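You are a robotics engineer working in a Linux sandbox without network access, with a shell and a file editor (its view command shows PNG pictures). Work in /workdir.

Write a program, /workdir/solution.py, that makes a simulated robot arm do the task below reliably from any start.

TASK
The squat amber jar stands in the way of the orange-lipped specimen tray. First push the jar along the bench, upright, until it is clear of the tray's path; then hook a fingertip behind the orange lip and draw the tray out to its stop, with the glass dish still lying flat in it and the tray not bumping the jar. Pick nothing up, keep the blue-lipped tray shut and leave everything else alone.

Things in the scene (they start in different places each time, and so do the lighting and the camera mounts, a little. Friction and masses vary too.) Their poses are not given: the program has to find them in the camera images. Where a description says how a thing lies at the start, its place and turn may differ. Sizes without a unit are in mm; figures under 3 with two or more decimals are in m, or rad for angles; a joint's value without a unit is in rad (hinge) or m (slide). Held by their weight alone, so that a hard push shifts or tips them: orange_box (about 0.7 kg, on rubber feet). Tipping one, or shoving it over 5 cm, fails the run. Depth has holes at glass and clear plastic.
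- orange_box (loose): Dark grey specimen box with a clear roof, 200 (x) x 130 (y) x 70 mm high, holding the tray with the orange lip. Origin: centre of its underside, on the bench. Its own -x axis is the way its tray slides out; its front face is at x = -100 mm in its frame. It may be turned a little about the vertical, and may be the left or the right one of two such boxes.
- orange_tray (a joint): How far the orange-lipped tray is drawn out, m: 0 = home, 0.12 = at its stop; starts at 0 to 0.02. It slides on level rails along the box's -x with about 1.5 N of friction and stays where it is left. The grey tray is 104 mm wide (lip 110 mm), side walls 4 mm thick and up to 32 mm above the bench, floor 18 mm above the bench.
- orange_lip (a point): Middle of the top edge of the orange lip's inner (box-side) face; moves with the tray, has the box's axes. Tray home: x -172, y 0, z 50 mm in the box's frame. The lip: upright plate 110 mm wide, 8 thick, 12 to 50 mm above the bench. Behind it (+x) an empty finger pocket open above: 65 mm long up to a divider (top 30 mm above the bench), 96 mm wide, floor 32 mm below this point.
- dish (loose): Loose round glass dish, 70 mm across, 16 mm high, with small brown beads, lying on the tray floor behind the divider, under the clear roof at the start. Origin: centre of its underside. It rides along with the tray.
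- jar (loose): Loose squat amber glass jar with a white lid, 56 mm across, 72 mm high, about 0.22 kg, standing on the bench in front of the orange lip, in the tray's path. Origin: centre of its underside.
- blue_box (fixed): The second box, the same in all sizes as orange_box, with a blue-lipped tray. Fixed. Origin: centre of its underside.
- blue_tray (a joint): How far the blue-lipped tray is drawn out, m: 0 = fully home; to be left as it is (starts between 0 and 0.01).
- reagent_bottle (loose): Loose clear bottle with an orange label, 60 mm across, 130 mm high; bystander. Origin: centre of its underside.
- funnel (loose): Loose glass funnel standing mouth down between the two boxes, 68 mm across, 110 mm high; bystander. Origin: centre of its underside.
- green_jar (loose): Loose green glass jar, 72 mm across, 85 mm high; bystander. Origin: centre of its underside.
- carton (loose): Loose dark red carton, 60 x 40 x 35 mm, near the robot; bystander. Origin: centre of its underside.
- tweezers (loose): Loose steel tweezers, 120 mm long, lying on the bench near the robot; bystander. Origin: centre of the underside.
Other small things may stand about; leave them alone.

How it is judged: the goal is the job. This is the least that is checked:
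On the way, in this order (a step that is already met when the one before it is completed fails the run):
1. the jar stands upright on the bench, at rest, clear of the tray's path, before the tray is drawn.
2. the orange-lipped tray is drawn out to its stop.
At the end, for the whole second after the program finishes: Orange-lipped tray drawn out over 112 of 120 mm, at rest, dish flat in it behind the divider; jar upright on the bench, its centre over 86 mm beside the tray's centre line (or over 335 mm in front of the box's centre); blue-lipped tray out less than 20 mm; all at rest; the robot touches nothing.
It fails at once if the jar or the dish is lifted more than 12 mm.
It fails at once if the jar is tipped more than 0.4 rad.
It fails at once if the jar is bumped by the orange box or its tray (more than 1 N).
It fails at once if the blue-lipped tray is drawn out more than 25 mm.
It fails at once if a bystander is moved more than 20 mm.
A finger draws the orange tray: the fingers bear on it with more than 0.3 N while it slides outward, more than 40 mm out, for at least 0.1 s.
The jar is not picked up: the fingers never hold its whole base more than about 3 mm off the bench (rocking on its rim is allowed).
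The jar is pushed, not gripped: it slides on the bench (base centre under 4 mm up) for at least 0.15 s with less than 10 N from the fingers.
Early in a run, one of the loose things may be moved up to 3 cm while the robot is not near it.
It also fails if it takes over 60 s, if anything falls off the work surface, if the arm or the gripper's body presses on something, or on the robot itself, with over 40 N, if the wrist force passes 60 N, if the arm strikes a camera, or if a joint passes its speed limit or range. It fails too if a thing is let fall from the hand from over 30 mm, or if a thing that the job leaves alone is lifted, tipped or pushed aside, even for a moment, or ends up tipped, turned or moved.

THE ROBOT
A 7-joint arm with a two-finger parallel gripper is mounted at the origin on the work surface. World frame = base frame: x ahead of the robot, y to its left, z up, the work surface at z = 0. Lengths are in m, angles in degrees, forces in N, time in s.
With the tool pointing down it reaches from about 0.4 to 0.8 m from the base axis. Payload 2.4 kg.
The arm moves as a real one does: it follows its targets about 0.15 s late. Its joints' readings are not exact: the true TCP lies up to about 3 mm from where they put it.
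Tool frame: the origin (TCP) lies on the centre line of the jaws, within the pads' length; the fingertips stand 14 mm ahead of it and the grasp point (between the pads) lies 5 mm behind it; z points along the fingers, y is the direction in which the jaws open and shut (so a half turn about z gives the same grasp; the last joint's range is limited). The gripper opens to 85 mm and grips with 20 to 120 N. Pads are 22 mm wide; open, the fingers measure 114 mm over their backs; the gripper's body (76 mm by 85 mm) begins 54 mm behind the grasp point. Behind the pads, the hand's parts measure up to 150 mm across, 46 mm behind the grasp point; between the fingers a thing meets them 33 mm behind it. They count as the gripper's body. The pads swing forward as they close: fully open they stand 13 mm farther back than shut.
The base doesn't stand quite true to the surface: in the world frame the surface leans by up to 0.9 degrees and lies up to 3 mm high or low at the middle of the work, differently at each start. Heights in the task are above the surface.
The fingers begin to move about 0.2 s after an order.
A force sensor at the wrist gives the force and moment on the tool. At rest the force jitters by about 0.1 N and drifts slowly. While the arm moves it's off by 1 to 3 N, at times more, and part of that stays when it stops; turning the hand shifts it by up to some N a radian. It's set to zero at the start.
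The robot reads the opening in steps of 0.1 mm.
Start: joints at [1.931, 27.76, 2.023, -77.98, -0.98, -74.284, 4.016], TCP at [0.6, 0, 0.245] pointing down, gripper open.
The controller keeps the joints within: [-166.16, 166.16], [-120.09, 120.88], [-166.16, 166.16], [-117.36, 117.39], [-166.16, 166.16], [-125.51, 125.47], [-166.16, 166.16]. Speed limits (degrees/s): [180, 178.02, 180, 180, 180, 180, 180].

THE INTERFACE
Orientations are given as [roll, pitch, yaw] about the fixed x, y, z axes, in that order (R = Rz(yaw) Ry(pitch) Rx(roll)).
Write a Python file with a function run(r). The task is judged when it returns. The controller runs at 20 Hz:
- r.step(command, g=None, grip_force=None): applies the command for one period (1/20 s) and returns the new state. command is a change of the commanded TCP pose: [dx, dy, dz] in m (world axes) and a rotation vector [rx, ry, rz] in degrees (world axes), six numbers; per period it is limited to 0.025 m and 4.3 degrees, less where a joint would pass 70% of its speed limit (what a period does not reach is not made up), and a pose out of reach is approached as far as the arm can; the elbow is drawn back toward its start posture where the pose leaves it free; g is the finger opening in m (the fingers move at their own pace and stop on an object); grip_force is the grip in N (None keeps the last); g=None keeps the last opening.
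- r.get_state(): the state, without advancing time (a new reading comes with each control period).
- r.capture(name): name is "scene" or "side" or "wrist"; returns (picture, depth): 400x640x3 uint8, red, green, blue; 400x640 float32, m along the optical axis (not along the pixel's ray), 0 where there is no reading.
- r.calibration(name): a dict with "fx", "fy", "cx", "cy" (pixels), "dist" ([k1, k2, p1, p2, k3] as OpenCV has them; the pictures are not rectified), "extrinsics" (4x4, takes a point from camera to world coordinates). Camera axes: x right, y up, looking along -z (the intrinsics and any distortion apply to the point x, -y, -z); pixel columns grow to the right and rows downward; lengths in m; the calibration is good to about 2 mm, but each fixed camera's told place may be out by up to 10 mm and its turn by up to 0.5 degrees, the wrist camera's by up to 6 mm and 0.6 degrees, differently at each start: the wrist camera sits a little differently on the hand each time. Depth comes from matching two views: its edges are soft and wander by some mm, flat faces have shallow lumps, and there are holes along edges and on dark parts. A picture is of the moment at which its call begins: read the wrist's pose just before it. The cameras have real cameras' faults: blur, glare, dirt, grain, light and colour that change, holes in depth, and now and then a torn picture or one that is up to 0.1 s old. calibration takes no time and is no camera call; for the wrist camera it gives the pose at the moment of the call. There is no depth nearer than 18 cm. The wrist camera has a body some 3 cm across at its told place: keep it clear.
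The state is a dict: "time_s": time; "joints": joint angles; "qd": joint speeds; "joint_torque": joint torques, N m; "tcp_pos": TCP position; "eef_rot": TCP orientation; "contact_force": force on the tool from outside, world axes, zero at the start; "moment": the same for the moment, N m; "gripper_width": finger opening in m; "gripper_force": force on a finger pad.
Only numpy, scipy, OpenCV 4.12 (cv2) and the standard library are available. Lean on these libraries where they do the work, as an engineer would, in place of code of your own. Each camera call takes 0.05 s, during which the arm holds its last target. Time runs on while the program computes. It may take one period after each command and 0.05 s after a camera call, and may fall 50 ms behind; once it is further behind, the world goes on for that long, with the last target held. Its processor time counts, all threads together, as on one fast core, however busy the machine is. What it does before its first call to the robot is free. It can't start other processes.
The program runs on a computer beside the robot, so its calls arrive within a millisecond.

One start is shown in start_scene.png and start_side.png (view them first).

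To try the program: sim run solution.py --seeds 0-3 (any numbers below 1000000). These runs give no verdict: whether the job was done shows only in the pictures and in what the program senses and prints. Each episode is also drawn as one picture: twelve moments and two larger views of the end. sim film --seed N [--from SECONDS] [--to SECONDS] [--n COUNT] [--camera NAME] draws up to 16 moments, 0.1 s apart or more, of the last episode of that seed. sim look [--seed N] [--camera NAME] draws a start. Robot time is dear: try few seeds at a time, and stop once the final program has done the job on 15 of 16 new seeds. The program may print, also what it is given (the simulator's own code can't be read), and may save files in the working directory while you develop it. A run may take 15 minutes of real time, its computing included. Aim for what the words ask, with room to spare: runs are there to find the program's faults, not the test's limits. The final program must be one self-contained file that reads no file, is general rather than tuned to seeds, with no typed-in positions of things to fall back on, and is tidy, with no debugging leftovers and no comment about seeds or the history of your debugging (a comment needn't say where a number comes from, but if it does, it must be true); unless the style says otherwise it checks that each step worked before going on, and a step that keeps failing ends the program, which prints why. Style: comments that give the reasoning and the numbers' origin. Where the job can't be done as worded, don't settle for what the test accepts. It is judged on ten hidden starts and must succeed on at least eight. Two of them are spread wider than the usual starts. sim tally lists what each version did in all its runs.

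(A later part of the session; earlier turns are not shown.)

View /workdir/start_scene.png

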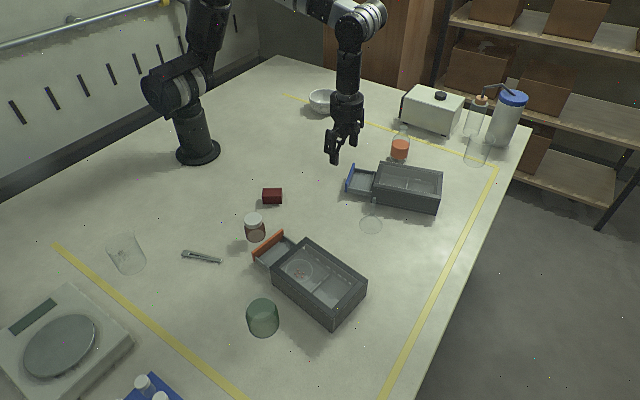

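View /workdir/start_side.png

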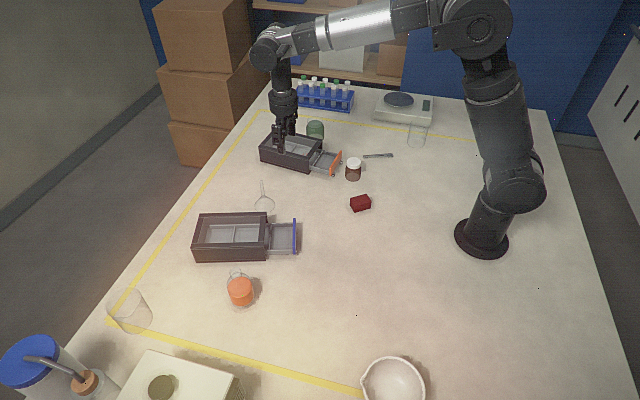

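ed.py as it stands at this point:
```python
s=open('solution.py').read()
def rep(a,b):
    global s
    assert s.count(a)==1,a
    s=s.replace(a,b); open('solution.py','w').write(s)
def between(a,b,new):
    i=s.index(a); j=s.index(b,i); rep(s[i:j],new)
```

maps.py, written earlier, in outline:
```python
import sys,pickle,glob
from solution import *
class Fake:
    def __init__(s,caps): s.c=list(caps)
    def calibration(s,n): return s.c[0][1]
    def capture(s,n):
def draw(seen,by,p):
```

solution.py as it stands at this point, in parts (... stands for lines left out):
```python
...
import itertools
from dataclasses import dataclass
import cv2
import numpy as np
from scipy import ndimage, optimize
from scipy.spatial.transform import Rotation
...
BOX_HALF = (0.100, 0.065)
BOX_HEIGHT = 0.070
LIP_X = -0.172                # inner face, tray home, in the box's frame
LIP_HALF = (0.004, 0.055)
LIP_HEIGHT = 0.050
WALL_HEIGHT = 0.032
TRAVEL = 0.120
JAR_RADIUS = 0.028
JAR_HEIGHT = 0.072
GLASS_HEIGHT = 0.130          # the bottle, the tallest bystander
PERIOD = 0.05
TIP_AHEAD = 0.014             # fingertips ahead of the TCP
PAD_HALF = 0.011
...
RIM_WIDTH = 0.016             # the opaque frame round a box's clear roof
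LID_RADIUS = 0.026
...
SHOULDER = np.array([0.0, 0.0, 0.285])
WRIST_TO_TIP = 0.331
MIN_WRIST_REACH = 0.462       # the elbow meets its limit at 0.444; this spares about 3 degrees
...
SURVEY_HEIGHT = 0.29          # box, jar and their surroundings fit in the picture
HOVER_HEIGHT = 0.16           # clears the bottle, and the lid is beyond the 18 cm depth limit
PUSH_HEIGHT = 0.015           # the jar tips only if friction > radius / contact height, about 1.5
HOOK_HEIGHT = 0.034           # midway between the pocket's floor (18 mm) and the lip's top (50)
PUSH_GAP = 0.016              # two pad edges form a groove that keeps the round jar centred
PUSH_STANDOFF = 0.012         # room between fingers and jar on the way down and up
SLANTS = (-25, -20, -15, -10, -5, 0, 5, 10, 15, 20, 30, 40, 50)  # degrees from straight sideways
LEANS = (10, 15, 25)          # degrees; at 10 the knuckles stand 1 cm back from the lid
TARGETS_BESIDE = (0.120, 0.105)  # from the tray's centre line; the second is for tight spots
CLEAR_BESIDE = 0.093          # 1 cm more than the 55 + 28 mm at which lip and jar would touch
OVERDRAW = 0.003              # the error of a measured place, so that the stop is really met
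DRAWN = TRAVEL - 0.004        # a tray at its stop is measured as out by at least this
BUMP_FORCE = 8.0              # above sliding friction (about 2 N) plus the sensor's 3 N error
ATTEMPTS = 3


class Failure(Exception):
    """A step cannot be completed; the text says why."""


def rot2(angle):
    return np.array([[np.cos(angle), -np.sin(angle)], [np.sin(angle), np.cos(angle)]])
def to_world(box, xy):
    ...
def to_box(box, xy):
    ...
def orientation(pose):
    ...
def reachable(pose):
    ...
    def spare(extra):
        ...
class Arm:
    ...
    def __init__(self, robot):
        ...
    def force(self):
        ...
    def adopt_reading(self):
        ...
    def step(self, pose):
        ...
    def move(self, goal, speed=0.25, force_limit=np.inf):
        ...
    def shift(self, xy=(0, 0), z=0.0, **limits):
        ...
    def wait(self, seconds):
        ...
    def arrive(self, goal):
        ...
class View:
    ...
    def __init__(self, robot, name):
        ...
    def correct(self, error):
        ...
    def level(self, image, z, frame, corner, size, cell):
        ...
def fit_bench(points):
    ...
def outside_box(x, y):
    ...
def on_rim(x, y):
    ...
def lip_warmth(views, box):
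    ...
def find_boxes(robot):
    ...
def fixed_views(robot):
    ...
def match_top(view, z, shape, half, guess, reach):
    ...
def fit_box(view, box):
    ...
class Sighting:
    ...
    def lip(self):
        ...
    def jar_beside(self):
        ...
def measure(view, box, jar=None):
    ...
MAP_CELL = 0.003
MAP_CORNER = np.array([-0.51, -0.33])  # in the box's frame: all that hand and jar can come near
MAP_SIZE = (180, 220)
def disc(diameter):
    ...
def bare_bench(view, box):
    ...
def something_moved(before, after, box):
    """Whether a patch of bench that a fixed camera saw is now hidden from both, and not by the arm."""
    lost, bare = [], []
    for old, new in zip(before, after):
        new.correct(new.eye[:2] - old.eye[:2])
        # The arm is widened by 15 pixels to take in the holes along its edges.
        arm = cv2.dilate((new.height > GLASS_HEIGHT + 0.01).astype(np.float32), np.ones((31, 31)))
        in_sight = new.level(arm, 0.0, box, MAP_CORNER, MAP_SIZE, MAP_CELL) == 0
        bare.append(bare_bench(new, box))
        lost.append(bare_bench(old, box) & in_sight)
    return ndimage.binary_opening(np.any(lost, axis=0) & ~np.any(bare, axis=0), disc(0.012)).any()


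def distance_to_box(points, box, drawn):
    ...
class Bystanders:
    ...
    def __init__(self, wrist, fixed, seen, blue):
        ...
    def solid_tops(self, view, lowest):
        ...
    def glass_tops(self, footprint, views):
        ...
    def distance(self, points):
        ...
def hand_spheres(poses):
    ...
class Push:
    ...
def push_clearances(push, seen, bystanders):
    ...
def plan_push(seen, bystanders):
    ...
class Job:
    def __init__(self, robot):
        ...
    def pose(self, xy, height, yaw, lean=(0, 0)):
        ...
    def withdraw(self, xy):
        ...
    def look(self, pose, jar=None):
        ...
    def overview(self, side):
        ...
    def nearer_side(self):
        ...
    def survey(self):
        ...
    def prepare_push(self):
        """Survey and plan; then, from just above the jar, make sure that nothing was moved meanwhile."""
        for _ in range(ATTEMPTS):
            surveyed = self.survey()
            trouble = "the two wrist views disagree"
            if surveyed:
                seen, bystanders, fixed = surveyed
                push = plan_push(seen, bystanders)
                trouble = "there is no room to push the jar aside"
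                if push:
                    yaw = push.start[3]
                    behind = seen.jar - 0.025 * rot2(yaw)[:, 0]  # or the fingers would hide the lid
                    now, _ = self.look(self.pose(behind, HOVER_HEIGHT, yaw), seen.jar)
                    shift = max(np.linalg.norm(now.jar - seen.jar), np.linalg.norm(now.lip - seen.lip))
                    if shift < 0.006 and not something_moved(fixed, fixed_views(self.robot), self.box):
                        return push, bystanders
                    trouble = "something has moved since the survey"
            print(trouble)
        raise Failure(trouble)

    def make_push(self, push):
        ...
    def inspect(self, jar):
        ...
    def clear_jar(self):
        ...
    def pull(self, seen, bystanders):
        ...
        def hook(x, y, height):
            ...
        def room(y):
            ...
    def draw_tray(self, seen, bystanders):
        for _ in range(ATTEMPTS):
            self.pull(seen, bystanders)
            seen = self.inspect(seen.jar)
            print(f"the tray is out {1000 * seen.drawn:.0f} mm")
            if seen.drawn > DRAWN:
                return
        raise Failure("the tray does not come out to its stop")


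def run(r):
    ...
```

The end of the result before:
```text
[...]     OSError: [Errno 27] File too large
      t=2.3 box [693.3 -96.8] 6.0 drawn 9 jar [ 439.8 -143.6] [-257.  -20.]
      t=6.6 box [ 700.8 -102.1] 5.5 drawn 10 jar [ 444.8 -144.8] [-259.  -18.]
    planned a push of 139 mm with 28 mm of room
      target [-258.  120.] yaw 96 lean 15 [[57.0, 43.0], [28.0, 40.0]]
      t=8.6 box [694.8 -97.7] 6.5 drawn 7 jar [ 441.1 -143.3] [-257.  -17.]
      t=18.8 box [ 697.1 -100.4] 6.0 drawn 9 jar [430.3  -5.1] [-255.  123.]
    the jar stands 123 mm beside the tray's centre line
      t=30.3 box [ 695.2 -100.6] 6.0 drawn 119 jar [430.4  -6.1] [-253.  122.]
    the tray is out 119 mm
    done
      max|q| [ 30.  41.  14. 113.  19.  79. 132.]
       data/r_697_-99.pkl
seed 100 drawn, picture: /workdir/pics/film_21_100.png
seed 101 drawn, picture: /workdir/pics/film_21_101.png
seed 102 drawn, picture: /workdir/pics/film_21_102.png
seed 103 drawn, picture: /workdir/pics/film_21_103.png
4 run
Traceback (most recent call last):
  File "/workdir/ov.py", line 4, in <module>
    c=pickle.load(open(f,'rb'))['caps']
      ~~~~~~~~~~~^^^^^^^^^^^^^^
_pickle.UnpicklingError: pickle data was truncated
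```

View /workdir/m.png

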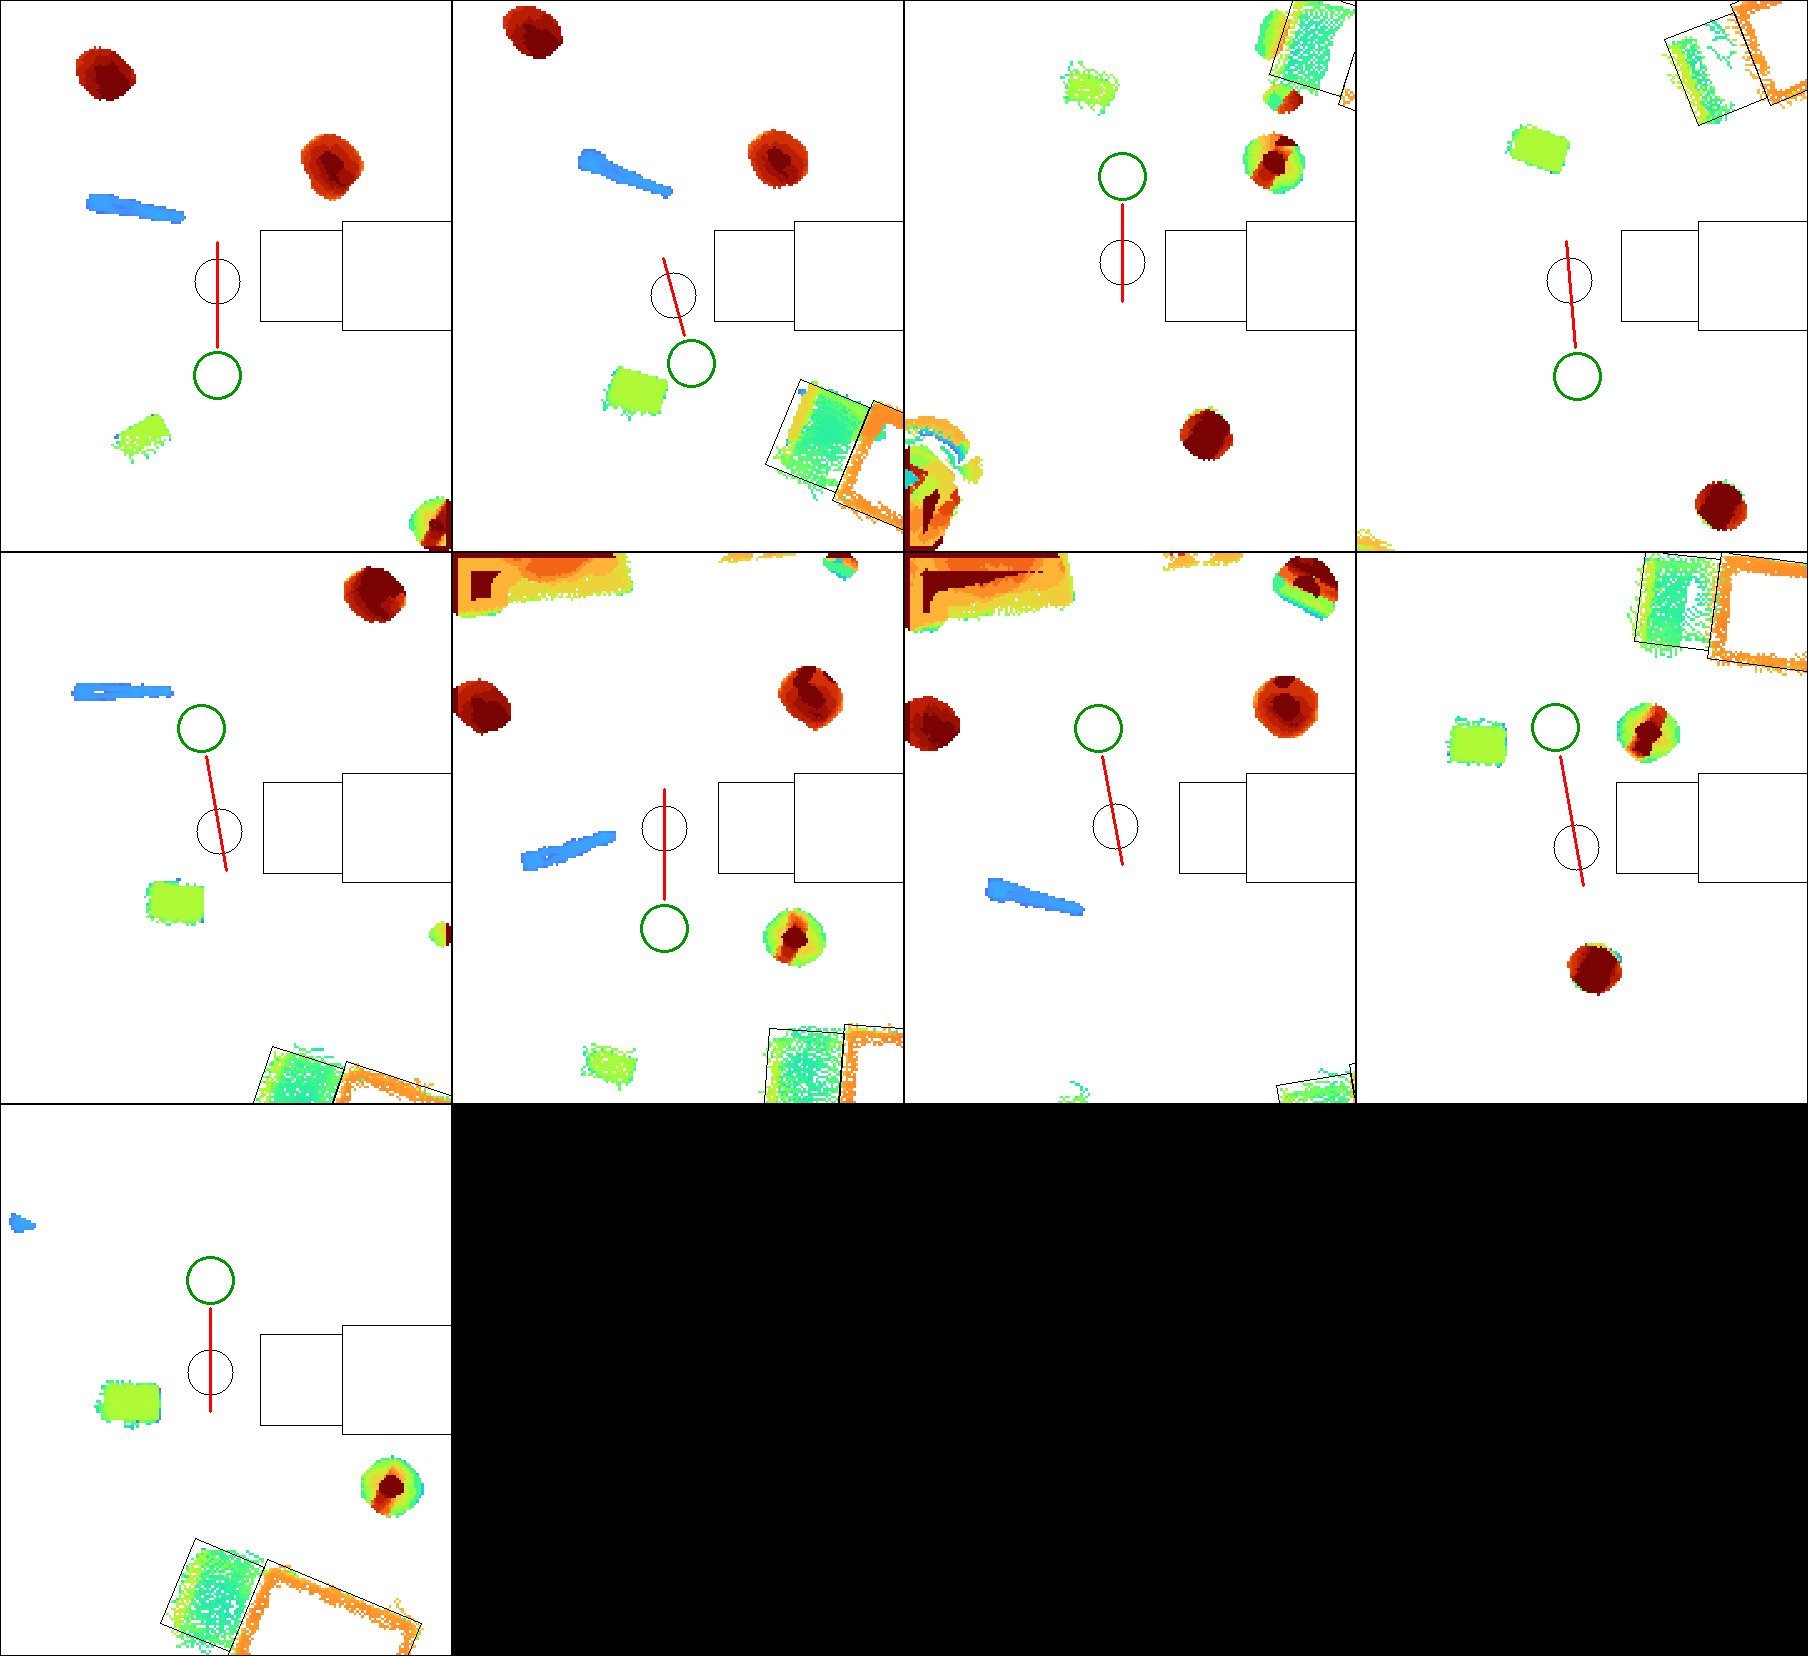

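```bash
cd /workdir; rm data/r_*; python3 - <<'E'
from ed import *
rep("DRAWN = TRAVEL - 0.004        # a tray at its stop is measured as out by at least this","DRAWN = TRAVEL - 0.005        # the camera reads a tray at its stop up to 4 mm short")
rep("ATTEMPTS = 3\n","ATTEMPTS = 3\nLAST_RETRY = 46.0             # another pull and its check take 12 of the 60 s allowed\n")
rep('''            if seen.drawn > DRAWN:
                return
''','''            if seen.drawn > DRAWN:
                return
            if self.arm.state["time_s"] > LAST_RETRY:
                break
''')
rep('''            print(f"the tray is out {1000 * seen.drawn:.0f} mm")
''','''            crept = np.linalg.norm(seen.box[:2] - self.box[:2])
            print(f"the tray is out {1000 * seen.drawn:.0f} mm; its box is {1000 * crept:.0f} mm from where it was")
''')
rep("        new.correct(new.eye[:2] - old.eye[:2])\n","        new.correct(new.eye[:2] - old.eye[:2])  # the same camera takes the same correction\n")
rep("                    if shift < 0.006 and","                    # Views from different heights agree to about 4 mm.\n                    if shift < 0.006 and")
E
sed -n 1,70p solution.py; sed -n '/^# -* obstacles/,$p' solution.py; awk 'length>120' solution.py
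```

```bash
cd /workdir; sim film --seed 102 --from 13 --to 19 --n 12 --camera wrist; sim film --seed 102 --n 2 --camera scene; python3 -c "
import cv2,glob,os
for f in sorted(glob.glob('pics/*'),key=os.path.getmtime)[-2:]: print(f,cv2.imread(f).shape)"; cp $(ls -t pics/* | sed -n 2p) m.png
```

View /workdir/m.png

```text
"""Push the amber jar out of the orange tray's path, then draw the tray out.

1. The fixed cameras find the two boxes roughly and tell orange from blue.
2. The wrist camera measures box, lip and jar from two poses half a turn apart.
   Its mounting error turns with the hand, so it cancels in the mean.
3. Straight pushes are tried on a height map of the bench; the roomiest is made.
4. The shut fingers go into the pocket and pull the tray to its stop.
Each step is checked with the wrist camera before the next begins.

Units are m, rad, N and s. A box pose is (x, y, yaw). A hand pose is
(x, y, z, yaw, lean_x, lean_y): the fingertips' place, the turn about the
vertical, and the angle by which the wrist leans away toward world x and y.
"""
import itertools
from dataclasses import dataclass

import cv2
import numpy as np
from scipy import ndimage, optimize
from scipy.spatial.transform import Rotation

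# ---- Sizes from the task description ----
BOX_HALF = (0.100, 0.065)
BOX_HEIGHT = 0.070
LIP_X = -0.172                # inner face, tray home, in the box's frame
LIP_HALF = (0.004, 0.055)
LIP_HEIGHT = 0.050
WALL_HEIGHT = 0.032
TRAVEL = 0.120
JAR_RADIUS = 0.028
JAR_HEIGHT = 0.072
GLASS_HEIGHT = 0.130          # the bottle, the tallest bystander
PERIOD = 0.05
TIP_AHEAD = 0.014             # fingertips ahead of the TCP
PAD_HALF = 0.011

# ---- Measured in wrist depth pictures ----
RIM_WIDTH = 0.016             # the opaque frame round a box's clear roof
LID_RADIUS = 0.026

# ---- From a fit of link lengths to joint and TCP readings ----
SHOULDER = np.array([0.0, 0.0, 0.285])
WRIST_TO_TIP = 0.331
MIN_WRIST_REACH = 0.462       # the elbow meets its limit at 0.444; this spares about 3 degrees

# ---- Choices; heights are of the fingertips above the bench ----
SURVEY_HEIGHT = 0.29          # box, jar and their surroundings fit in the picture
HOVER_HEIGHT = 0.16           # clears the bottle, and the lid is beyond the 18 cm depth limit
PUSH_HEIGHT = 0.015           # the jar tips only if friction > radius / contact height, about 1.5
HOOK_HEIGHT = 0.034           # midway between the pocket's floor (18 mm) and the lip's top (50)
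PUSH_GAP = 0.016              # two pad edges form a groove that keeps the round jar centred
PUSH_STANDOFF = 0.012         # room between fingers and jar on the way down and up
SLANTS = (-25, -20, -15, -10, -5, 0, 5, 10, 15, 20, 30, 40, 50)  # degrees from straight sideways
LEANS = (10, 15, 25)          # degrees; at 10 the knuckles stand 1 cm back from the lid
TARGETS_BESIDE = (0.120, 0.105)  # from the tray's centre line; the second is for tight spots
CLEAR_BESIDE = 0.093          # 1 cm more than the 55 + 28 mm at which lip and jar would touch
OVERDRAW = 0.003              # the error of a measured place, so that the stop is really met
DRAWN = TRAVEL - 0.005        # the camera reads a tray at its stop up to 4 mm short
BUMP_FORCE = 8.0              # above sliding friction (about 2 N) plus the sensor's 3 N error
ATTEMPTS = 3
LAST_RETRY = 46.0             # another pull and its check take 12 of the 60 s allowed


class Failure(Exception):
    """A step cannot be completed; the text says why."""


def rot2(angle):
    return np.array([[np.cos(angle), -np.sin(angle)], [np.sin(angle), np.cos(angle)]])

# ---------------------------------------------------------------- obstacles

MAP_CELL = 0.003
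MAP_CORNER = np.array([-0.51, -0.33])  # in the box's frame: all that hand and jar can come near
MAP_SIZE = (180, 220)


def disc(diameter):
    return cv2.getStructuringElement(cv2.MORPH_ELLIPSE, (int(diameter / MAP_CELL) | 1,) * 2)


def bare_bench(view, box):
    """Map cells in which the view sees the bench (the fixed cameras' lumps stay under 1 cm)."""
    return abs(view.level(view.height, 0.0, box, MAP_CORNER, MAP_SIZE, MAP_CELL)) < 0.01


def something_moved(before, after, box):
    """Whether a patch of bench that a fixed camera saw is now hidden from both, and not by the arm."""
    lost, bare = [], []
    for old, new in zip(before, after):
        new.correct(new.eye[:2] - old.eye[:2])  # the same camera takes the same correction
        # The arm is widened by 15 pixels to take in the holes along its edges.
        arm = cv2.dilate((new.height > GLASS_HEIGHT + 0.01).astype(np.float32), np.ones((31, 31)))
        in_sight = new.level(arm, 0.0, box, MAP_CORNER, MAP_SIZE, MAP_CELL) == 0
        bare.append(bare_bench(new, box))
        lost.append(bare_bench(old, box) & in_sight)
    return ndimage.binary_opening(np.any(lost, axis=0) & ~np.any(bare, axis=0), disc(0.012)).any()


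def distance_to_box(points, box, drawn):
    """Distance from world points (..., 3) to a box with its tray and lip."""
    x, y = np.moveaxis(to_box(box, points[..., :2]), -1, 0)
    lip = LIP_X - drawn
    blocks = [(-BOX_HALF[0], BOX_HALF[0], BOX_HALF[1], BOX_HEIGHT),
              (lip, 0.0, LIP_HALF[1], WALL_HEIGHT),
              (lip - 2 * LIP_HALF[0], lip, LIP_HALF[1], LIP_HEIGHT)]
    gaps = [[np.maximum(front - x, x - back), abs(y) - half, points[..., 2] - top]
            for front, back, half, top in blocks]
    return np.linalg.norm(np.maximum(gaps, 0), axis=1).min(axis=0)


class Bystanders:
    """Distance to everything on the bench but the orange box and the jar."""

    def __init__(self, wrist, fixed, seen, blue):
        self.box, self.blue = seen.box, blue
        cells = to_world(self.box, MAP_CORNER + MAP_CELL * np.dstack(np.meshgrid(*map(np.arange, MAP_SIZE))))
        ground = np.dstack([cells, np.zeros(cells.shape[:2])])
        # The margins cover soft depth edges.
        own = ((distance_to_box(ground, seen.box, seen.drawn) < 0.012)
               | (np.linalg.norm(cells - seen.jar, axis=-1) < JAR_RADIUS + 0.010))

        # 2.5 mm is over the wrist depth's noise and under the tweezers. The fixed
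        # cameras are far coarser and count only where the wrist camera saw no bench.
        fine = np.max([self.solid_tops(view, 0.0025) for view in wrist], axis=0)
        coarse = np.max([self.solid_tops(view, 0.015) for view in fixed], axis=0)
        coarse *= ~np.any([bare_bench(view, self.box) for view in wrist], axis=0)
        tops = np.maximum(fine, coarse) * ~own
        patches, _ = ndimage.label(tops > 0, np.ones((3, 3)))
        tops[np.bincount(patches.ravel())[patches] * MAP_CELL ** 2 < 0.012 ** 2] = 0  # specks of noise

        # Glass gives no depth, so a patch of bench that no camera sees is taken for glass.
        unseen = ~np.any([bare_bench(view, self.box) for view in wrist + fixed], axis=0)
        unseen &= ~own & (fine == 0) & (distance_to_box(ground, blue, 0.0) > 0.012)
        glass = ndimage.binary_dilation(ndimage.binary_opening(unseen, disc(0.021)), iterations=2)
        self.heights = np.maximum(tops, self.glass_tops(glass, wrist + fixed))

        levels = np.arange(0, GLASS_HEIGHT + 0.06, MAP_CELL)
        self.field = ndimage.distance_transform_edt(levels[:, None, None] >= self.heights, sampling=MAP_CELL)

    def solid_tops(self, view, lowest):
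        """Highest reading in each cell, from lowest up to the tallest bystander (above that is the arm)."""
        height = cv2.medianBlur(np.nan_to_num(view.height), 5)
        raised = (height > lowest) & (height < GLASS_HEIGHT + 0.01) & (abs(view.height - height) < 0.005)
        # Depth smears from an edge down to the bench behind it, so drop pixels next to much higher ones.
        raised &= cv2.dilate(height, np.ones((7, 7))) - height < 0.02
        cell = np.rint((to_box(self.box, view.xy[raised]) - MAP_CORNER) / MAP_CELL).astype(int)
        inside = np.all((cell >= 0) & (cell < MAP_SIZE), axis=1)
        tops = np.zeros(MAP_SIZE[::-1], np.float32)
        np.maximum.at(tops, (cell[inside, 1], cell[inside, 0]), height[raised][inside])
        return tops

    def glass_tops(self, footprint, views):
        """Height over the footprint up to which no camera sees through.

        The middle keeps the full height, since a thin stem could be carved away
        by the few mm that the views disagree.
        """
        step = 0.01
        tops = step * footprint
        for z in np.arange(step, GLASS_HEIGHT - step / 2, step):
            through = [ndimage.binary_erosion(view.level(view.height, z, self.box, MAP_CORNER, MAP_SIZE, MAP_CELL)
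                                              < z - 0.008, iterations=2) for view in views]
            tops[footprint & ~np.any(through, axis=0)] = z + step
        tops[ndimage.binary_erosion(footprint, disc(0.045))] = GLASS_HEIGHT
        return tops

    def distance(self, points):
        """For points (n, 3) given as world x, y and height above the bench."""
        index = np.c_[to_box(self.box, points[:, :2]) - MAP_CORNER, points[:, 2]] / MAP_CELL
        mapped = ndimage.map_coordinates(self.field, index.T[::-1], order=1, mode="nearest")
        return np.minimum(mapped, distance_to_box(points, self.blue, 0.01))


# ---------------------------------------------------------------- planning the push

def hand_spheres(poses):
    """Centres and radii of spheres that stand for the hand, at each of the poses."""
    pad = PUSH_GAP / 2
    quarter = [(0.005, pad + 0.005, 0.006, 0.007),   # x, y, distance behind the tips, radius
               (0.005, pad + 0.006, 0.018, 0.008),
               (0.005, pad + 0.007, 0.031, 0.008),   # a finger is (114 - 85) / 2 mm thick
               (0.008, pad + 0.014, 0.042, 0.009),
               (0.010, pad + 0.024, 0.052, 0.009),   # its knuckle stands (150 - 85) / 2 mm out
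               (0.008, 0.045, 0.072, 0.012),         # the linkage
               (0.008, 0.055, 0.095, 0.014),
               (0.020, 0.024, 0.091, 0.020),         # the 76 x 85 mm body
               (0.020, 0.024, 0.125, 0.020)]
    spheres = [(i * x, j * y, -back, radius) for x, y, back, radius in quarter for i in (-1, 1) for j in (-1, 1)]
    spheres.append((0.081, -0.019, -0.143, 0.025))   # the camera, where its calibration puts it
    spheres = np.array(spheres)
    centres = [pose[:3] + orientation(reachable(pose)).apply(spheres[:, :3]) for pose in poses]
    return np.vstack(centres), np.tile(spheres[:, 3], len(poses))


@dataclass
class Push:
    start: np.ndarray       # hand poses, with z above the bench
    end: np.ndarray
    direction: np.ndarray
    target: np.ndarray      # where the jar should come to rest


def push_clearances(push, seen, bystanders):
    """Least room of (hand, jar) to the bystanders, and of (hand, jar) to the orange box."""
    above = np.r_[0, 0, 0.09, 0, 0, 0]
    poses = np.vstack([np.linspace(push.start + above, push.start, 3, endpoint=False),
                       np.linspace(push.start, push.end, 10),
                       np.linspace(push.end + above, push.end, 3, endpoint=False)])
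    jar = np.c_[np.linspace(seen.jar, push.target, 20), np.zeros(20)]
    bodies = [hand_spheres(poses), (jar, JAR_RADIUS)]
    return (np.array([np.min(bystanders.distance(p) - r) for p, r in bodies]),
            np.array([np.min(distance_to_box(p, seen.box, seen.drawn) - r) for p, r in bodies]))


def plan_push(seen, bystanders):
    """The straight push, to either side, that leaves the most room.

    The hand leans back so that only the fingertips meet the jar, low down.
    """
    offset = to_box(seen.box, seen.jar)[1]
    bearing = np.arctan2(seen.jar[1], seen.jar[0])
    options = []
    for side, slant, lean, beside in itertools.product(
            (1, -1), np.radians(SLANTS), np.radians(LEANS), TARGETS_BESIDE):
        heading = seen.box[2] + side * (np.pi / 2 + slant)  # a positive slant leads away from the lip
        direction = rot2(heading)[:, 0]
        target = seen.jar + direction * (beside - side * offset) / np.cos(slant)
        # The jar rests on the pads' leading inner edges; measured, it sits 3 mm deeper than sharp edges give.
        contact = np.sqrt(JAR_RADIUS ** 2 - (PUSH_GAP / 2) ** 2) + PAD_HALF * np.cos(lean) - 0.003
        # The camera leads, where the lean raises it, unless the last joint would near its 166 degrees.
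        yaw = heading if abs(heading - bearing) < np.radians(130) else heading - side * np.pi
        rest = np.r_[PUSH_HEIGHT, yaw, -lean * direction]
        push = Push(np.r_[seen.jar - (contact + PUSH_STANDOFF) * direction, rest],
                    np.r_[target - contact * direction, rest], direction, target)

        to_others, to_orange = push_clearances(push, seen, bystanders)
        if min(*to_others, *to_orange) > 0:
            # Room counts most while it is scarce; the box is known better than the map.
            # The small terms settle roomy cases: far aside, a slight slant, a middling lean, a short way.
            cost = np.exp(-to_others / 0.008).sum() + np.exp(-to_orange / 0.005).sum()
            cost += (-3 * beside + 0.05 * abs(slant - np.radians(10)) + 0.2 * abs(lean - np.radians(15))
                     + 0.3 * np.linalg.norm(target - seen.jar))
            options.append((cost, push, min(*to_others, *to_orange)))
    if not options:
        return None
    _, push, room = min(options, key=lambda option: option[0])
    print(f"planned a push of {1000 * np.linalg.norm(push.target - seen.jar):.0f} mm with {1000 * room:.0f} mm of room")
    return push


# ---------------------------------------------------------------- the job

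class Job:
    def __init__(self, robot):
        self.robot = robot
        self.arm = Arm(robot)
        self.box, self.blue = find_boxes(robot)
        self.bench = np.zeros(3)         # plane z = a x + b y + c; refined by the survey
        self.mount_error = np.zeros(2)   # of the wrist camera, with the hand at yaw 0

    def pose(self, xy, height, yaw, lean=(0, 0)):
        return np.r_[xy, self.bench @ np.r_[xy, 1] + height, yaw, lean]

    def withdraw(self, xy):
        """Break contact sideways first, so that the pads drag nothing up with them."""
        self.arm.shift(xy, speed=0.04)
        self.arm.shift(z=HOVER_HEIGHT - self.arm.pose[2], speed=0.15)

    def look(self, pose, jar=None):
        """Measure from the given hand pose; returns (sighting, view)."""
        self.arm.arrive(pose)
        for _ in range(ATTEMPTS):
            view = View(self.robot, "wrist")
            view.correct(rot2(pose[3]) @ self.mount_error)
            seen = measure(view, self.box, jar)
            if seen:
                return seen, view
            # Glare and dirt on the lens fall elsewhere from a little to the side.
            self.arm.arrive(self.arm.pose + np.r_[0.025 * rot2(self.box[2])[:, 0], 0.015, 0, 0, 0])
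        raise Failure("the wrist camera cannot find the box, its lip and the upright jar")

    def overview(self, side):
        """Hand pose that lays the picture's long side along the tray's path and favours one side of it."""
        return self.pose(to_world(self.box, [-0.19, 0.04 * side]), SURVEY_HEIGHT, self.box[2] + side * np.pi / 2)

    def nearer_side(self):
        return 1 if self.arm.pose[3] > self.box[2] else -1

    def survey(self):
        """Measure from both sides; returns (sighting, bystanders, fixed views), or None if the views disagree."""
        side = self.nearer_side()
        first, first_view = self.look(self.overview(side))
        fixed = fixed_views(self.robot)
        second, second_view = self.look(self.overview(-side))
        by_jar, by_lip = (second.jar - first.jar) / 2, (second.lip - first.lip) / 2
        if np.linalg.norm(by_jar - by_lip) > 0.004:  # a mounting error shifts both alike
            self.box = second.box
            return None

        error = (by_jar + by_lip) / 2
        first_view.correct(-error)
        second_view.correct(error)
        self.mount_error += error @ rot2(self.arm.pose[3])
        self.bench = (first_view.plane + second_view.plane) / 2
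        self.box = (first.box + second.box) / 2
        seen = Sighting(self.box, (first.drawn + second.drawn) / 2, (first.jar + second.jar) / 2)
        for view in fixed:  # the box ties the fixed cameras to the wrist camera
            view.correct(fit_box(view, self.box)[1][:2] - self.box[:2])
        blue = max((fit_box(view, self.blue) for view in fixed), key=lambda match: match[0])[1]
        return seen, Bystanders([first_view, second_view], fixed, seen, blue), fixed

    def prepare_push(self):
        """Survey and plan; then, from just above the jar, make sure that nothing was moved meanwhile."""
        for _ in range(ATTEMPTS):
            surveyed = self.survey()
            trouble = "the two wrist views disagree"
            if surveyed:
                seen, bystanders, fixed = surveyed
                push = plan_push(seen, bystanders)
                trouble = "there is no room to push the jar aside"
                if push:
                    yaw = push.start[3]
                    behind = seen.jar - 0.025 * rot2(yaw)[:, 0]  # or the fingers would hide the lid
                    now, _ = self.look(self.pose(behind, HOVER_HEIGHT, yaw), seen.jar)
                    shift = max(np.linalg.norm(now.jar - seen.jar), np.linalg.norm(now.lip - seen.lip))
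                    # Views from different heights agree to about 4 mm.
                    if shift < 0.006 and not something_moved(fixed, fixed_views(self.robot), self.box):
                        return push, bystanders
                    trouble = "something has moved since the survey"
            print(trouble)
        raise Failure(trouble)

    def make_push(self, push):
        arm, yaw, lean = self.arm, push.start[3], push.start[4:]
        arm.opening = PUSH_GAP
        arm.arrive(self.pose(push.start[:2], HOVER_HEIGHT, yaw, lean))
        if arm.move(self.pose(push.start[:2], PUSH_HEIGHT, yaw, lean), 0.07, BUMP_FORCE):
            arm.wait(0.2)
            if not arm.move(self.pose(push.end[:2], PUSH_HEIGHT, yaw, lean), 0.035, BUMP_FORCE):
                print("the push met resistance")
            arm.wait(0.2)
            self.withdraw(-PUSH_STANDOFF * push.direction)
        else:
            print("the fingers met something on the way down to the jar")
            self.withdraw((0, 0))
        arm.opening = 0.0

    def inspect(self, jar):
        """Look at tray and jar together, with the least turn of the hand."""
        side = self.nearer_side()
        # The fingers hide what lies over 11 cm behind them, so they keep within 5 cm of the jar that way.
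        across = min(side * to_box(self.box, jar)[1] + 0.05, 0.04) * side
        pose = self.overview(side)
        pose[:2] = to_world(self.box, [-0.19, across])
        return self.look(pose, jar)[0]

    def clear_jar(self):
        push, bystanders = self.prepare_push()
        for _ in range(ATTEMPTS):
            self.make_push(push)
            ahead = JAR_RADIUS + PAD_HALF + PUSH_STANDOFF
            seen = self.inspect(self.arm.pose[:2] + ahead * push.direction)
            print(f"the jar stands {1000 * seen.jar_beside:.0f} mm beside the tray's centre line")
            if seen.jar_beside > CLEAR_BESIDE:
                return seen, bystanders
            push = plan_push(seen, bystanders)
            if not push:
                raise Failure("there is no room to push the jar any farther")
        raise Failure("the jar is still in the tray's path")

    def pull(self, seen, bystanders):
        """Hook the shut fingers behind the lip and draw the tray out to its stop.

        The box slides at 2 to 3 N, too near the tray's 1.5 N for the stop to be
        felt, so the stroke is set by the measured place of the box.
        """
        arm, yaw = self.arm, seen.box[2]
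        inward = rot2(yaw)[:, 0]
        entry = LIP_X - seen.drawn + 0.015  # the fingers then stand 28 mm from the divider
        stop = LIP_X - TRAVEL - OVERDRAW

        def hook(x, y, height):
            """Pose with the fingertips' leading edge at (x, y); the lean keeps the knuckles off the lip."""
            pose = self.pose(to_world(seen.box, [x + PAD_HALF, y]), height, yaw, np.radians(8) * inward)
            lean = reachable(pose)[4:] @ inward
            pose[:3] -= PAD_HALF * np.r_[(1 - np.cos(lean)) * inward, np.sin(lean)]
            return pose

        def room(y):
            stroke = np.linspace(hook(entry, y, HOOK_HEIGHT), hook(stop, y, HOOK_HEIGHT), 10)
            centres, radii = hand_spheres(stroke)
            return np.min(bystanders.distance(centres) - radii)

        # Pull in the middle, unless something tall leaves the hand less than 2 cm there.
        across = max((0.0, -0.02, 0.02), key=lambda y: min(room(y), 0.02))
        arm.arrive(hook(entry, across, HOVER_HEIGHT))
        if not arm.move(hook(entry, across, HOOK_HEIGHT), 0.07, BUMP_FORCE):
            print("the fingers met something on the way into the pocket")
            self.withdraw((0, 0))
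            return
        arm.wait(0.2)
        # The stroke slows toward its end, so the dish gets no jolt. It sinks by half a mm:
        # pads that rose would lift the box and take the grip from its feet.
        if not arm.move(hook(stop, across, HOOK_HEIGHT - 0.0005), 0.035, BUMP_FORCE):
            print("the tray met resistance")
        arm.wait(0.3)
        self.withdraw(0.012 * inward)

    def draw_tray(self, seen, bystanders):
        for _ in range(ATTEMPTS):
            self.pull(seen, bystanders)
            seen = self.inspect(seen.jar)
            crept = np.linalg.norm(seen.box[:2] - self.box[:2])
            print(f"the tray is out {1000 * seen.drawn:.0f} mm; its box is {1000 * crept:.0f} mm from where it was")
            if seen.drawn > DRAWN:
                return
            if self.arm.state["time_s"] > LAST_RETRY:
                break
        raise Failure("the tray does not come out to its stop")


def run(r):
    try:
        job = Job(r)
        seen, bystanders = job.clear_jar()
        job.draw_tray(seen, bystanders)
        print("done")
    except Failure as failure:
        print(f"stopped: {failure}")
```

```text
picture: /workdir/pics/part_0_102.png
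picture: /workdir/pics/part_1_102.png
pics/part_0_102.png (675, 1200, 3)
pics/part_1_102.png (450, 1200, 3)
```

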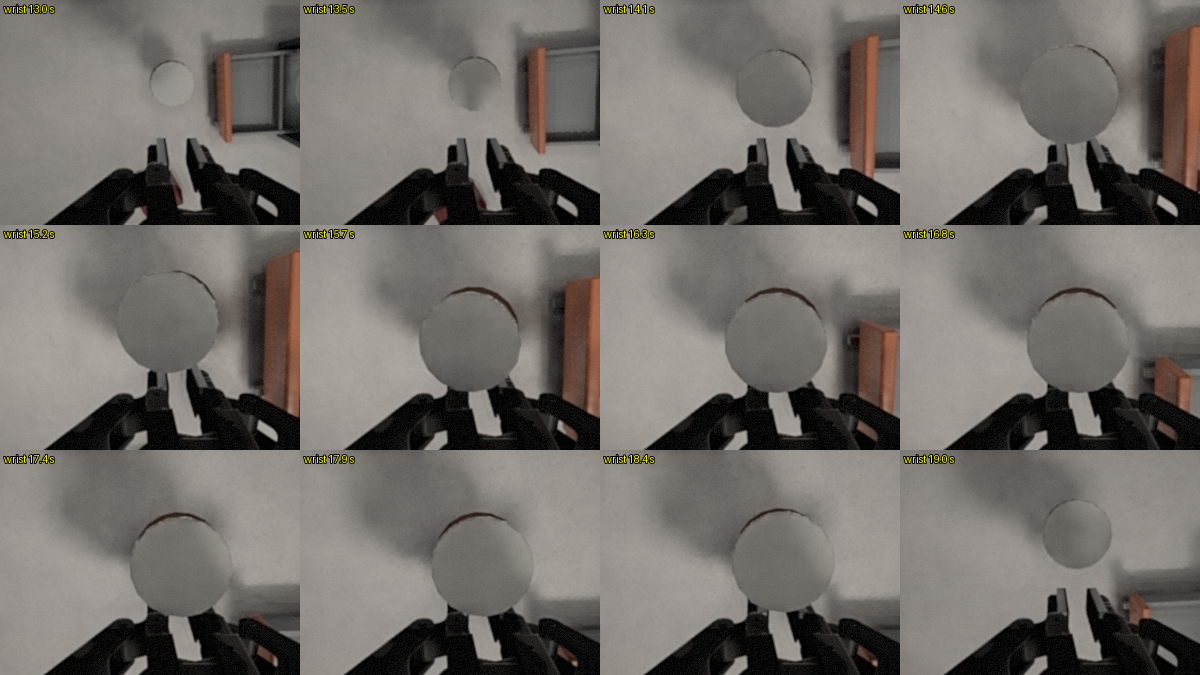

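```bash
cd /workdir; cat > mc.py <<'E'
import glob,pickle,io,contextlib
from maps import *
bad=n=0
for f in sorted(glob.glob('data/old/r_*')):
    L=pickle.load(open(f,'rb')); r=Fake(L['caps'][6:]); s,_,blue,p=L['plans'][0]; seen=Sighting(**s)
    F=[-(t['contact_force'][:2]@p['direction']) for t in L['steps'] if t['tcp_pos'][2]<0.045 and abs(t['eef_rot'][2])>45 and 0.04<(t['tcp_pos'][:2]-p['start'][:2])@p['direction']<0.08]
    a=View(r,'wrist'); fx=fixed_views(r); b=View(r,'wrist')
    for v in [a,b]+fx: v.correct(fit_box(v,seen.box)[1][:2]-seen.box[:2])
    by=Bystanders([a,b],fx,seen,blue); out=[]
    for ang in np.radians(range(0,360,30)):
        j=seen.jar+rot2(ang)[:,0]*0.025; P=np.r_[j,0][None]
        g=distance_to_box(P,seen.box,seen.drawn)[0]-.028; g2=by.distance(P)[0]-.028
        if min(g,g2)<0.003: continue
        with contextlib.redirect_stdout(io.StringIO()): q=plan_push(Sighting(seen.box,seen.drawn,j),by)
        n+=1
        if not q: bad+=1; out.append((round(np.degrees(ang)),round(g*1e3),round(g2*1e3)))
    print(f,'push force %.2f'%np.mean(F),'no plan:',out)
print(bad,n)
E
python3 mc.py
python3 - <<'E'
from ed import *
rep("PUSH_HEIGHT = 0.015           # the jar tips only if friction > radius / contact height, about 1.5\n",
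"PUSH_HEIGHTS = (0.015, 0.024)  # tipping takes friction > radius / height, over 1 for both;\n                              # the higher lifts the knuckles over a lip that is close by\n")
rep('''lean, beside in itertools.product(
            (1, -1), np.radians(SLANTS), np.radians(LEANS), TARGETS_BESIDE):''','''lean, height, beside in itertools.product(
            (1, -1), np.radians(SLANTS), np.radians(LEANS), PUSH_HEIGHTS, TARGETS_BESIDE):''')
rep("np.r_[PUSH_HEIGHT, yaw,","np.r_[height, yaw,")
rep("a middling lean, a short way.","a middling lean, short and low.")
rep("+ 0.3 * np.linalg.norm(target - seen.jar))","+ 0.3 * np.linalg.norm(target - seen.jar) + 15 * height)")
rep("arm, yaw, lean = self.arm, push.start[3], push.start[4:]","arm, height, yaw, lean = self.arm, push.start[2], push.start[3], push.start[4:]")
rep("push.start[:2], PUSH_HEIGHT","push.start[:2], height")
rep("push.end[:2], PUSH_HEIGHT","push.end[:2], height")
rep("np.radians(130)","np.radians(125)")
rep('''        return self.pose(to_world(self.box, [-0.19, 0.04 * side]), SURVEY_HEIGHT, self.box[2] + side * np.pi / 2)
''','''        x, y = to_world(self.box, [OVERVIEW_X, 0])
        bearing, spare = np.arctan2(y, x), np.radians(50)  # what the last joint safely has beyond a quarter turn
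        yaw = np.clip(self.box[2], bearing - spare, bearing + spare) + side * np.pi / 2
        return self.pose(to_world(self.box, [OVERVIEW_X, ahead * side]), SURVEY_HEIGHT, yaw)
''')
rep('''    def overview(self, side):
        """Hand pose that lays the picture's long side along the tray's path and favours one side of it."""''','''    def overview(self, side, ahead=0.04):
        """Hand pose that lays the picture's long side along the tray's path, shifted ahead toward one side."""''')
between("        across = min(side * to_box","    def clear_jar",'''        return self.look(self.overview(side, min(side * to_box(self.box, jar)[1] + 0.05, 0.04)), jar)[0]

''')
rep("HOVER_HEIGHT = 0.16 ","OVERVIEW_X = -0.19            # in the box's frame: over the lip, between box and jar\nHOVER_HEIGHT = 0.16 ")
E
python3 mc.py; awk 'length>120' solution.py
```

```text
data/old/r_642_-264.pkl push force 0.55 no plan: []
data/old/r_656_-172.pkl push force -1.37 no plan: []
data/old/r_659_206.pkl push force 3.36 no plan: []
data/old/r_669_56.pkl push force -0.24 no plan: []
data/old/r_686_-98.pkl push force 1.57 no plan: []
data/old/r_687_-252.pkl push force 0.21 no plan: []
data/old/r_688_-251.pkl push force -2.57 no plan: []
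data/old/r_747_61.pkl push force 1.20 no plan: []
data/old/r_760_-116.pkl push force -0.74 no plan: []
0 95
data/old/r_642_-264.pkl push force 0.55 no plan: []
data/old/r_656_-172.pkl push force -1.37 no plan: []
data/old/r_659_206.pkl push force 3.36 no plan: []
data/old/r_669_56.pkl push force -0.24 no plan: []
data/old/r_686_-98.pkl push force 1.57 no plan: []
data/old/r_687_-252.pkl push force 0.21 no plan: []
data/old/r_688_-251.pkl push force -2.57 no plan: []
data/old/r_747_61.pkl push force 1.20 no plan: []
data/old/r_760_-116.pkl push force -0.74 no plan: []
0 95
```

```bash
cd /workdir; python3 - <<'E'
from ed import *
between("PUSH_HEIGHTS = ","HOOK_HEIGHT =","PUSH_HEIGHT = 0.015           # the jar tips only if friction > radius / contact height, about 1.5\n")
rep("lean, height, beside in","lean, beside in"); rep("PUSH_HEIGHTS, TARGETS","TARGETS")
rep("np.r_[height, yaw,","np.r_[PUSH_HEIGHT, yaw,")
rep("short and low.","a short way."); rep(" + 15 * height)",")")
rep("arm, height, yaw, lean = self.arm, push.start[2], push.start[3]","arm, yaw, lean = self.arm, push.start[3]")
rep("push.start[:2], height","push.start[:2], PUSH_HEIGHT"); rep("push.end[:2], height","push.end[:2], PUSH_HEIGHT")
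rep("# degrees; at 10 the knuckles stand 1 cm back from the lid","# degrees; 10 sets the fingers back by 1 cm at the lid's height")
E
sed 's/np.radians(125)/np.radians(0)/' solution.py > dbg.py; cat >> dbg.py <<'E'
_sm=something_moved; _n=[]
def something_moved(*a):
    _n.append(1); return len(_n)==1 or _sm(*a)
E
sim run dbg.py --seeds 3; cp $(ls -t pics/film_* | head -1) m.png
```

View /workdir/m.png

```text
seed 3: ran (41.53 s, 1.57 s of it while the program computed)
  peaks (forces smoothed over 0.04 s; joint_speed as a share of its limit): {'wrist_N': 3.21, 'joint_speed': 0.49}
  printed:
    planned a push of 97 mm with 23 mm of room
    something has moved since the survey
    planned a push of 97 mm with 27 mm of room
    the jar stands 121 mm beside the tray's centre line
    the tray is out 119 mm; its box is 4 mm from where it was
    done
seed 3 drawn, picture: /workdir/pics/film_22_3.png
1 run
```

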